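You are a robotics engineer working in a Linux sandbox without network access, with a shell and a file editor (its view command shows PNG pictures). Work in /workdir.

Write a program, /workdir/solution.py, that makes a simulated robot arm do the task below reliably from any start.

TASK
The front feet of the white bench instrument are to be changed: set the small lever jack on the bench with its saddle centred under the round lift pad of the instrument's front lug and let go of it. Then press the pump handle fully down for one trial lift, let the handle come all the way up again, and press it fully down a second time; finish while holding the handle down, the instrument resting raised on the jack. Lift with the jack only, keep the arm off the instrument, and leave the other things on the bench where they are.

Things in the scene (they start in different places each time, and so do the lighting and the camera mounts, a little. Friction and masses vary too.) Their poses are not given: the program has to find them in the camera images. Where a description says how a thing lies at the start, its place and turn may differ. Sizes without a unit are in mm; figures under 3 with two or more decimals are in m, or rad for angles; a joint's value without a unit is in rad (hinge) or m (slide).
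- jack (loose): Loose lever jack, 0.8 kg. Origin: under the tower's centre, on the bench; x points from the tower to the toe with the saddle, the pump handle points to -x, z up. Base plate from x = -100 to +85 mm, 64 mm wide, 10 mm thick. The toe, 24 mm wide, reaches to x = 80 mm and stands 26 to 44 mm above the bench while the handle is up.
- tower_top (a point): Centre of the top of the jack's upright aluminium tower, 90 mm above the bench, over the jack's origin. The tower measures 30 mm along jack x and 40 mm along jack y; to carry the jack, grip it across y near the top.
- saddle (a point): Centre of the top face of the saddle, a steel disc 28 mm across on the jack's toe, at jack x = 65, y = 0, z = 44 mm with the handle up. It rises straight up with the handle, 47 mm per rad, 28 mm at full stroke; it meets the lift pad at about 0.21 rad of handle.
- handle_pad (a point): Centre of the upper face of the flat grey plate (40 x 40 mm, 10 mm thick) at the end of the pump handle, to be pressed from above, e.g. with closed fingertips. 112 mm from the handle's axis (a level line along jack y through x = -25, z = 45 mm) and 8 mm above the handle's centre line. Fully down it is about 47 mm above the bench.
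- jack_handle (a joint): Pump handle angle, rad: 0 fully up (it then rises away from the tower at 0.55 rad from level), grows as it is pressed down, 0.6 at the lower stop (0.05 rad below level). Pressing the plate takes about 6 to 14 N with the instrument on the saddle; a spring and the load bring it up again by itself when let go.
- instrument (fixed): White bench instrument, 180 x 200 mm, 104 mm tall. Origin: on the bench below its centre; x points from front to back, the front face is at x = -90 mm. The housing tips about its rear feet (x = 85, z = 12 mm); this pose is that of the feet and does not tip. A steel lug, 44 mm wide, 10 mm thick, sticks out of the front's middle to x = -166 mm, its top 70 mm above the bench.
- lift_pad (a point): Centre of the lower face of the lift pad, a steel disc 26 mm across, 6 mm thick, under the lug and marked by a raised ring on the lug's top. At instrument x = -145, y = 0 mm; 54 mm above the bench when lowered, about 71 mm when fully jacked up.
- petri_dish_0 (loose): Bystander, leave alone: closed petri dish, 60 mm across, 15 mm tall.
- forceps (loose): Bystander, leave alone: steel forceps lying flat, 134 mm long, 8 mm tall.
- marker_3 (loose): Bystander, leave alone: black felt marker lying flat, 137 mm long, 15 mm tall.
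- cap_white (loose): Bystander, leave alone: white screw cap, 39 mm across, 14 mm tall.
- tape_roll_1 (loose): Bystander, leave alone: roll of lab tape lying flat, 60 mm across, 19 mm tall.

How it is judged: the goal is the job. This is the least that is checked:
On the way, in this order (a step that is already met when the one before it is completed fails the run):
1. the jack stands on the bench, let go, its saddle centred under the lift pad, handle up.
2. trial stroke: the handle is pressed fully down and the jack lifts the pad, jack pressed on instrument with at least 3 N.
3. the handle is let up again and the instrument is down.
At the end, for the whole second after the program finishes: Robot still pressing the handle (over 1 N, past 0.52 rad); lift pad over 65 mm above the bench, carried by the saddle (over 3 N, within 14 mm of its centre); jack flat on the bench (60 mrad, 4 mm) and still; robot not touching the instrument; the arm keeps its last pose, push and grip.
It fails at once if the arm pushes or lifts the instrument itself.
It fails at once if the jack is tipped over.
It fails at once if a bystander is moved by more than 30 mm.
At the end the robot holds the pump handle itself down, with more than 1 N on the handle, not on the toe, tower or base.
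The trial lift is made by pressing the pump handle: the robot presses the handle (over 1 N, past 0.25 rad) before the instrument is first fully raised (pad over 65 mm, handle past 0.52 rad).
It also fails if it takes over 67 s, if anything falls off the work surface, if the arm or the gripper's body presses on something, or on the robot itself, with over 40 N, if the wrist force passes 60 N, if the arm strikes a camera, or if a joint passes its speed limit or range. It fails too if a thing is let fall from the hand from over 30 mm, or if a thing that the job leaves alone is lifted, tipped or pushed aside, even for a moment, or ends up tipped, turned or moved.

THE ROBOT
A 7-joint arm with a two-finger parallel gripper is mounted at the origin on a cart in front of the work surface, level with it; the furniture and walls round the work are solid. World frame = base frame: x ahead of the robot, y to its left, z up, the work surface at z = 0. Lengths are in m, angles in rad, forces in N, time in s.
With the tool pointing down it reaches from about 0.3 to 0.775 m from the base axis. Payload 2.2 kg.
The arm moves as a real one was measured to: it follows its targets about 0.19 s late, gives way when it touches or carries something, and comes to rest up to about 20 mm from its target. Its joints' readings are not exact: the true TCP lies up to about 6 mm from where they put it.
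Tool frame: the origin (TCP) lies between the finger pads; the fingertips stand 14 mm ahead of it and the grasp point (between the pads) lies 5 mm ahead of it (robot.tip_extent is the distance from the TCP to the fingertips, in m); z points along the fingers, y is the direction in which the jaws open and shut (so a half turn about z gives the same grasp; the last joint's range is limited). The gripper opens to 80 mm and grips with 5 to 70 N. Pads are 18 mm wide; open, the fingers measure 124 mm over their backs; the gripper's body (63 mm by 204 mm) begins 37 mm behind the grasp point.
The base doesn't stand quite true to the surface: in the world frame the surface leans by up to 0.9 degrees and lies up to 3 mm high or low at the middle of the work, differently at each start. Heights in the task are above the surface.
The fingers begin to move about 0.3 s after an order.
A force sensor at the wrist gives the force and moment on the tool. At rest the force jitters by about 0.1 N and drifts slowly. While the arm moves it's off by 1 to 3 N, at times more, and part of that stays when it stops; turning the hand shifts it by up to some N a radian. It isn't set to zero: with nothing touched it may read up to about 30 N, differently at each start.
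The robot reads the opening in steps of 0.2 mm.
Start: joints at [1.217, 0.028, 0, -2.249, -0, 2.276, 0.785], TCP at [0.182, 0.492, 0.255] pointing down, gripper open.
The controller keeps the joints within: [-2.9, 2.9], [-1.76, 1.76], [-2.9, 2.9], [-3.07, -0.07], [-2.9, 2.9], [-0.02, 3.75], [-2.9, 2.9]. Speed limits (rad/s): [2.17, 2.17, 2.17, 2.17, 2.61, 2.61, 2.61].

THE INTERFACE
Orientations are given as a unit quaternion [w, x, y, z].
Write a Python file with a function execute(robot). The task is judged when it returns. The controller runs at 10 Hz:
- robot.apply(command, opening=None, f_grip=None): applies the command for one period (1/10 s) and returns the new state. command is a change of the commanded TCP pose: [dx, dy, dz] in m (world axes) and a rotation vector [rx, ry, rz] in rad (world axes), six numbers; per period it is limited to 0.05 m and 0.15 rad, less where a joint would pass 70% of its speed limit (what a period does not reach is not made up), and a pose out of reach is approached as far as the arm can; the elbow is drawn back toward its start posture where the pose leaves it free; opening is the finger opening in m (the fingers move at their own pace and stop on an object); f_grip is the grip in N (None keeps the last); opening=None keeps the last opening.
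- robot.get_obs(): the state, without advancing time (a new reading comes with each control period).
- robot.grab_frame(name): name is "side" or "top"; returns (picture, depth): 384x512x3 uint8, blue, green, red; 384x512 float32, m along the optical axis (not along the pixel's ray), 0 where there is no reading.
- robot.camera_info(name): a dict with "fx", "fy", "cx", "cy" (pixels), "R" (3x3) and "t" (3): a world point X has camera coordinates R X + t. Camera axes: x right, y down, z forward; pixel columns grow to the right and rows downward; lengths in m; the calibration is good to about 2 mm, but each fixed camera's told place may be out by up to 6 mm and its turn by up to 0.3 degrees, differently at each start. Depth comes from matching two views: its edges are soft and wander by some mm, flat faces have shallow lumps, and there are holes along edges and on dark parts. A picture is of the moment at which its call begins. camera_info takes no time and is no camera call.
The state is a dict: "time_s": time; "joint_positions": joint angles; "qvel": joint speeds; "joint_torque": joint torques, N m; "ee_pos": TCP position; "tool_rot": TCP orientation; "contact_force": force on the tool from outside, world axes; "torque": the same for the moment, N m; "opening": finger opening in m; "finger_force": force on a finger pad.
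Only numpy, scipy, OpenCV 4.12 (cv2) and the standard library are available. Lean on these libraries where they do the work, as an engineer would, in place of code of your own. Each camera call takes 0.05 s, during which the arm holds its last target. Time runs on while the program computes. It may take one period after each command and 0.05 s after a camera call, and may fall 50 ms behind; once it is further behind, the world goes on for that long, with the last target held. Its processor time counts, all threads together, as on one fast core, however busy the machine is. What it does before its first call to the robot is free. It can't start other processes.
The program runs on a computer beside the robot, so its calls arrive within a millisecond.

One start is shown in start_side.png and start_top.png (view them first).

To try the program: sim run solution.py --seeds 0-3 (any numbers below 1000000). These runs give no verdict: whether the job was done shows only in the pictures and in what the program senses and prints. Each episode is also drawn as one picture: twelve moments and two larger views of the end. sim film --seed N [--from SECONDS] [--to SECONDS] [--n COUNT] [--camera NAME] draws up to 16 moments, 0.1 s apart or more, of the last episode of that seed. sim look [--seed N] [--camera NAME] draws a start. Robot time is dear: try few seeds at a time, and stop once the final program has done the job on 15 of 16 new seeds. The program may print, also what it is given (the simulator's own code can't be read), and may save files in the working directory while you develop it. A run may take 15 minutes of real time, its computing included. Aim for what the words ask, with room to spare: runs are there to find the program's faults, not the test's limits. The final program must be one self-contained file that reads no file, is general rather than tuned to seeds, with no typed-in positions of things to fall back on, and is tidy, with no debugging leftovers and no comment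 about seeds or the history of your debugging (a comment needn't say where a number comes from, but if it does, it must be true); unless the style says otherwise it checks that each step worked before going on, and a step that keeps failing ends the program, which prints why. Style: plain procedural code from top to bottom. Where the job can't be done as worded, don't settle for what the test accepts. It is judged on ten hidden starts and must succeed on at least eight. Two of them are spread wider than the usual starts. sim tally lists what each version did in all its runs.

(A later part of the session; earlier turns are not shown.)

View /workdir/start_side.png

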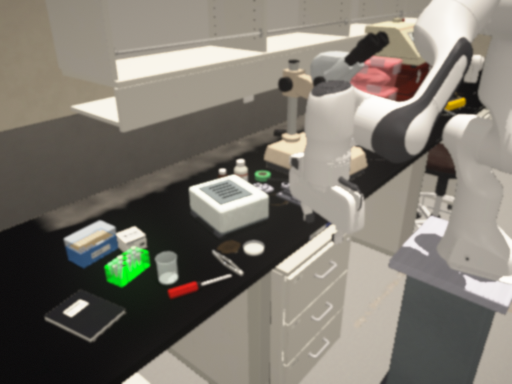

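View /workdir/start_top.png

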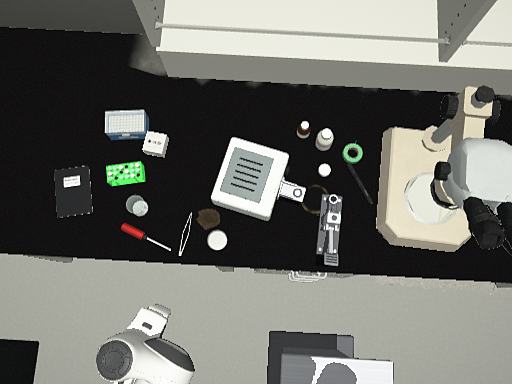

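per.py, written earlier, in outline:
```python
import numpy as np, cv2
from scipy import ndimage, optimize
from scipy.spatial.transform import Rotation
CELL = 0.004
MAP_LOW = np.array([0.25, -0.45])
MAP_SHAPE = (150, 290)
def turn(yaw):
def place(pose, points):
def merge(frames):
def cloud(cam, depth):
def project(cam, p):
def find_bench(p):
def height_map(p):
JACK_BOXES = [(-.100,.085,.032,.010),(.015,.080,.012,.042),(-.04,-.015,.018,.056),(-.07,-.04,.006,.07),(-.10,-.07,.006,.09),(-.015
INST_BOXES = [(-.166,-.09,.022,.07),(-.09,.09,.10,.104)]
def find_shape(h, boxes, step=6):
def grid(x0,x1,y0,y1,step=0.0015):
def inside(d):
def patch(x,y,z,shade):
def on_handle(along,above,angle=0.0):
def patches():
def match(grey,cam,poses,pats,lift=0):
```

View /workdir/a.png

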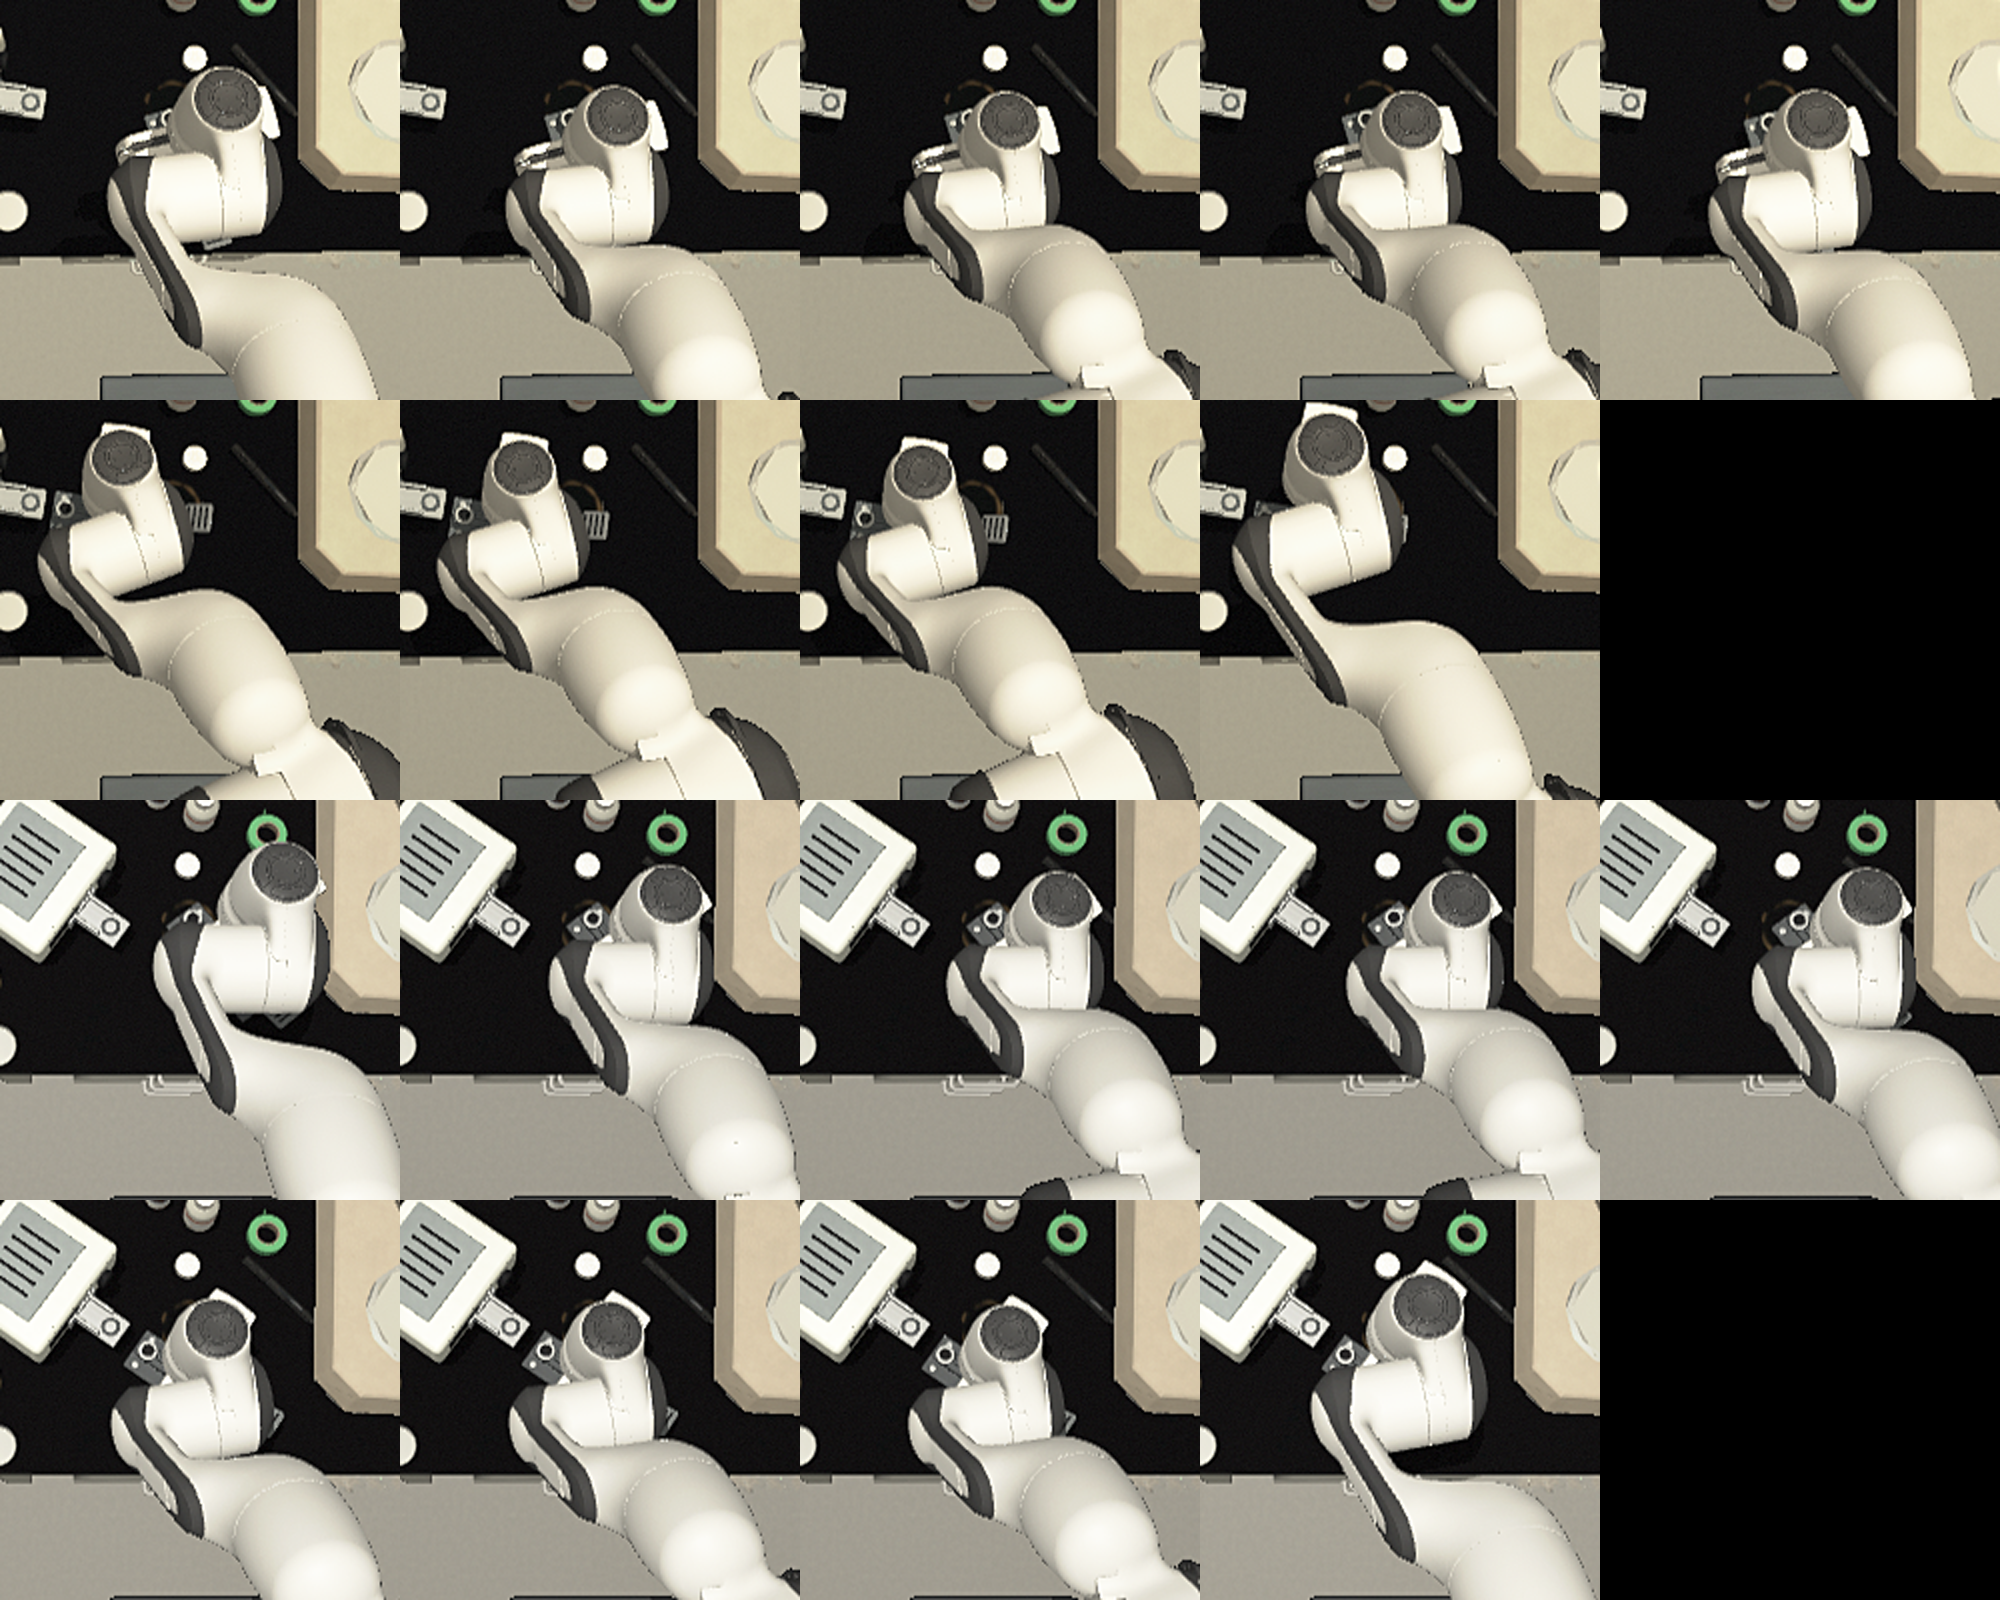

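```bash
cd /workdir; cat > v6.py <<'E'
from per import *
import pickle,glob
np.set_printoptions(linewidth=250,suppress=True,precision=1)
rows=[]
for f in sorted(glob.glob('data/e1_*')):
    d=pickle.load(open(f,'rb'));cam=d['cam'];row=[]
    for n,(top,side,(p,r),ob) in d['pics'].items():
        g,dep=merge([top]);P=cloud(cam,dep);Q=r.inv().apply(P-p)
        k=(np.hypot(Q[:,0],Q[:,1])<.022)&(Q[:,2]<-.25)
        H=-np.median(Q[k,2])
        c=p+r.apply([0,0,-.295])
        x,y=grid(-.042,.042,-.042,.042);rr=np.hypot(x,y);m=rr<.04;x,y,rr=x[m],y[m],rr[m]
        pt=patch(x,y,0,1-inside(rr-.036))
        q,s=refine(g,cam,np.r_[c[:2],0],[pt],lift=c[2],reach=.015)
        exp=p+r.apply([.065,0,p[2]*0+.0315])
        q2,s2=refine(g,cam,np.r_[exp[:2],0]-[.065,0,0],[PT['saddle']],lift=exp[2]-.044)
        print(n,k.sum(),'%.4f'%H,(q[:2]-c[:2])*1e3,s*100,'saddle',(place(q2,[.065,0,0])-exp)[:2]*1e3,s2*100,'tcp-jack',(p[:2]-d['j'][:2])*1e3,p[2]*1e3)
        X,Y=np.meshgrid(np.arange(-.06,.06,.0005),np.arange(-.06,.06,.0005));u,v=project(cam,np.stack([q[0]+X,q[1]+Y,c[2]+0*X],-1))
        row.append(cv2.remap(g,u.astype('f4'),v.astype('f4'),cv2.INTER_CUBIC))
    rows.append(np.hstack(row[:7]))
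    L=d['log'];cmd=L[:,1:4]+L[:,10:13];act=L[:,1:4]+L[:,4:7]
    dc=np.diff(cmd,axis=0);da=np.diff(act,axis=0)
    A=np.stack([dc[7-k:len(dc)-k].ravel() for k in range(8)],1);w=np.linalg.lstsq(A,da[7:].ravel(),rcond=None)[0];print(w*100)
    A=np.stack([dc[7-k:len(dc)-k].ravel() for k in range(8)],1);w=optimize.nnls(A,da[7:].ravel())[0];print(w*100)
    h=height_map(cloud(cam,merge(d['fr'])[1]));print('micro base',np.median(h[70:110,70:78]))
cv2.imwrite('a.png',np.clip(np.vstack(rows),0,255).astype('u1'))
E
python3 v6.py
```

View /workdir/a.png

```text
hover 335 0.2745 [-14.9  10.4] [44.6] saddle [ -9.1 -10.1] [28.] tcp-jack [1.9 1.2] 198.4142862670101
hover2 295 0.2739 [-13.8  10.1] [46.7] saddle [-10.7   4.9] [66.5] tcp-jack [ 0.7 -0.3] 125.93014905282703
down 266 0.2741 [-14.3   9.9] [47.9] saddle [-3.7 -0.7] [61.2] tcp-jack [4.1 0.4] 75.48401844265148
grip 269 0.2736 [-14.3   9.9] [47.9] saddle [-5.2  7.3] [74.8] tcp-jack [ 4.4 -2.2] 75.44555713593088
lift 288 0.2768 [-14.5   9.3] [45.7] saddle [-3.9  7.5] [72.3] tcp-jack [-10.4  -1.9] 123.55928853276853
pre 271 0.2740 [-14.1   7.1] [49.9] saddle [-6.9 10. ] [68.6] tcp-jack [68.3 98.2] 118.87765908147234
prelow 254 0.2739 [-13.8   7.6] [53.6] saddle [-6.9  9.7] [70.4] tcp-jack [65.  99.9] 89.05515168419119
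touch 248 0.2738 [-13.6   7.5] [52.8] saddle [-7.1  9.3] [69.1] tcp-jack [62.1 98.8] 76.88508663887663
up 334 0.2731 [-12.4   8.5] [56.4] saddle [  6.5 -10.7] [12.9] tcp-jack [ 69.8 100.5] 213.68416656055277
[  0.5  20.   37.3  28.8  13.1   7.3   4.2 -13.2]
[ 0.  16.  42.5 40.6  0.   0.   0.   0. ]
micro base 0.09283896
hover 322 0.2810 [ 0.8 -0.2] [51.8] saddle [ -7.1 -11. ] [13.8] tcp-jack [ 0.6 -0.5] 198.90351131940065
hover2 290 0.2800 [-7.8  4.9] [43.9] saddle [-11.7   6.8] [87.7] tcp-jack [ 0.3 -0.1] 126.6502888918469
down 268 0.2807 [-8.2  3.8] [47.5] saddle [-4.2  0.1] [88.2] tcp-jack [4.5 0.2] 75.49219535212514
grip 261 0.2803 [-7.9  4.1] [46.1] saddle [-2.7 -2.3] [87.3] tcp-jack [4.4 0.9] 75.46160248152226
lift 295 0.2828 [-8.2  4.4] [40.6] saddle [-1.5 -1.9] [88.4] tcp-jack [-10.3  -0.9] 123.67532501189505
pre 302 0.2800 [-4.3  2.6] [60.3] saddle [-1.8 -2.3] [87.2] tcp-jack [-39.9  60.1] 122.12846036988198
prelow 279 0.2808 [-4.1  2.4] [61.1] saddle [-2.  -3.2] [86.9] tcp-jack [-34.3  61.6] 89.85158914554185
touch 272 0.2803 [-4.4  2.1] [60.4] saddle [-1.9 -3. ] [87.4] tcp-jack [-37.5  61.5] 75.59064512367462
up 361 0.2801 [-3.1  3.3] [63.] saddle [11.9 -9.8] [27.3] tcp-jack [-24.4  63.2] 210.26329018273688
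[  1.4  18.1  35.8  29.6  14.4   8.    4.8 -14.4]
[ 0.  15.6 40.5 42.6  0.2  0.   0.   0. ]
micro base 0.0923076
```

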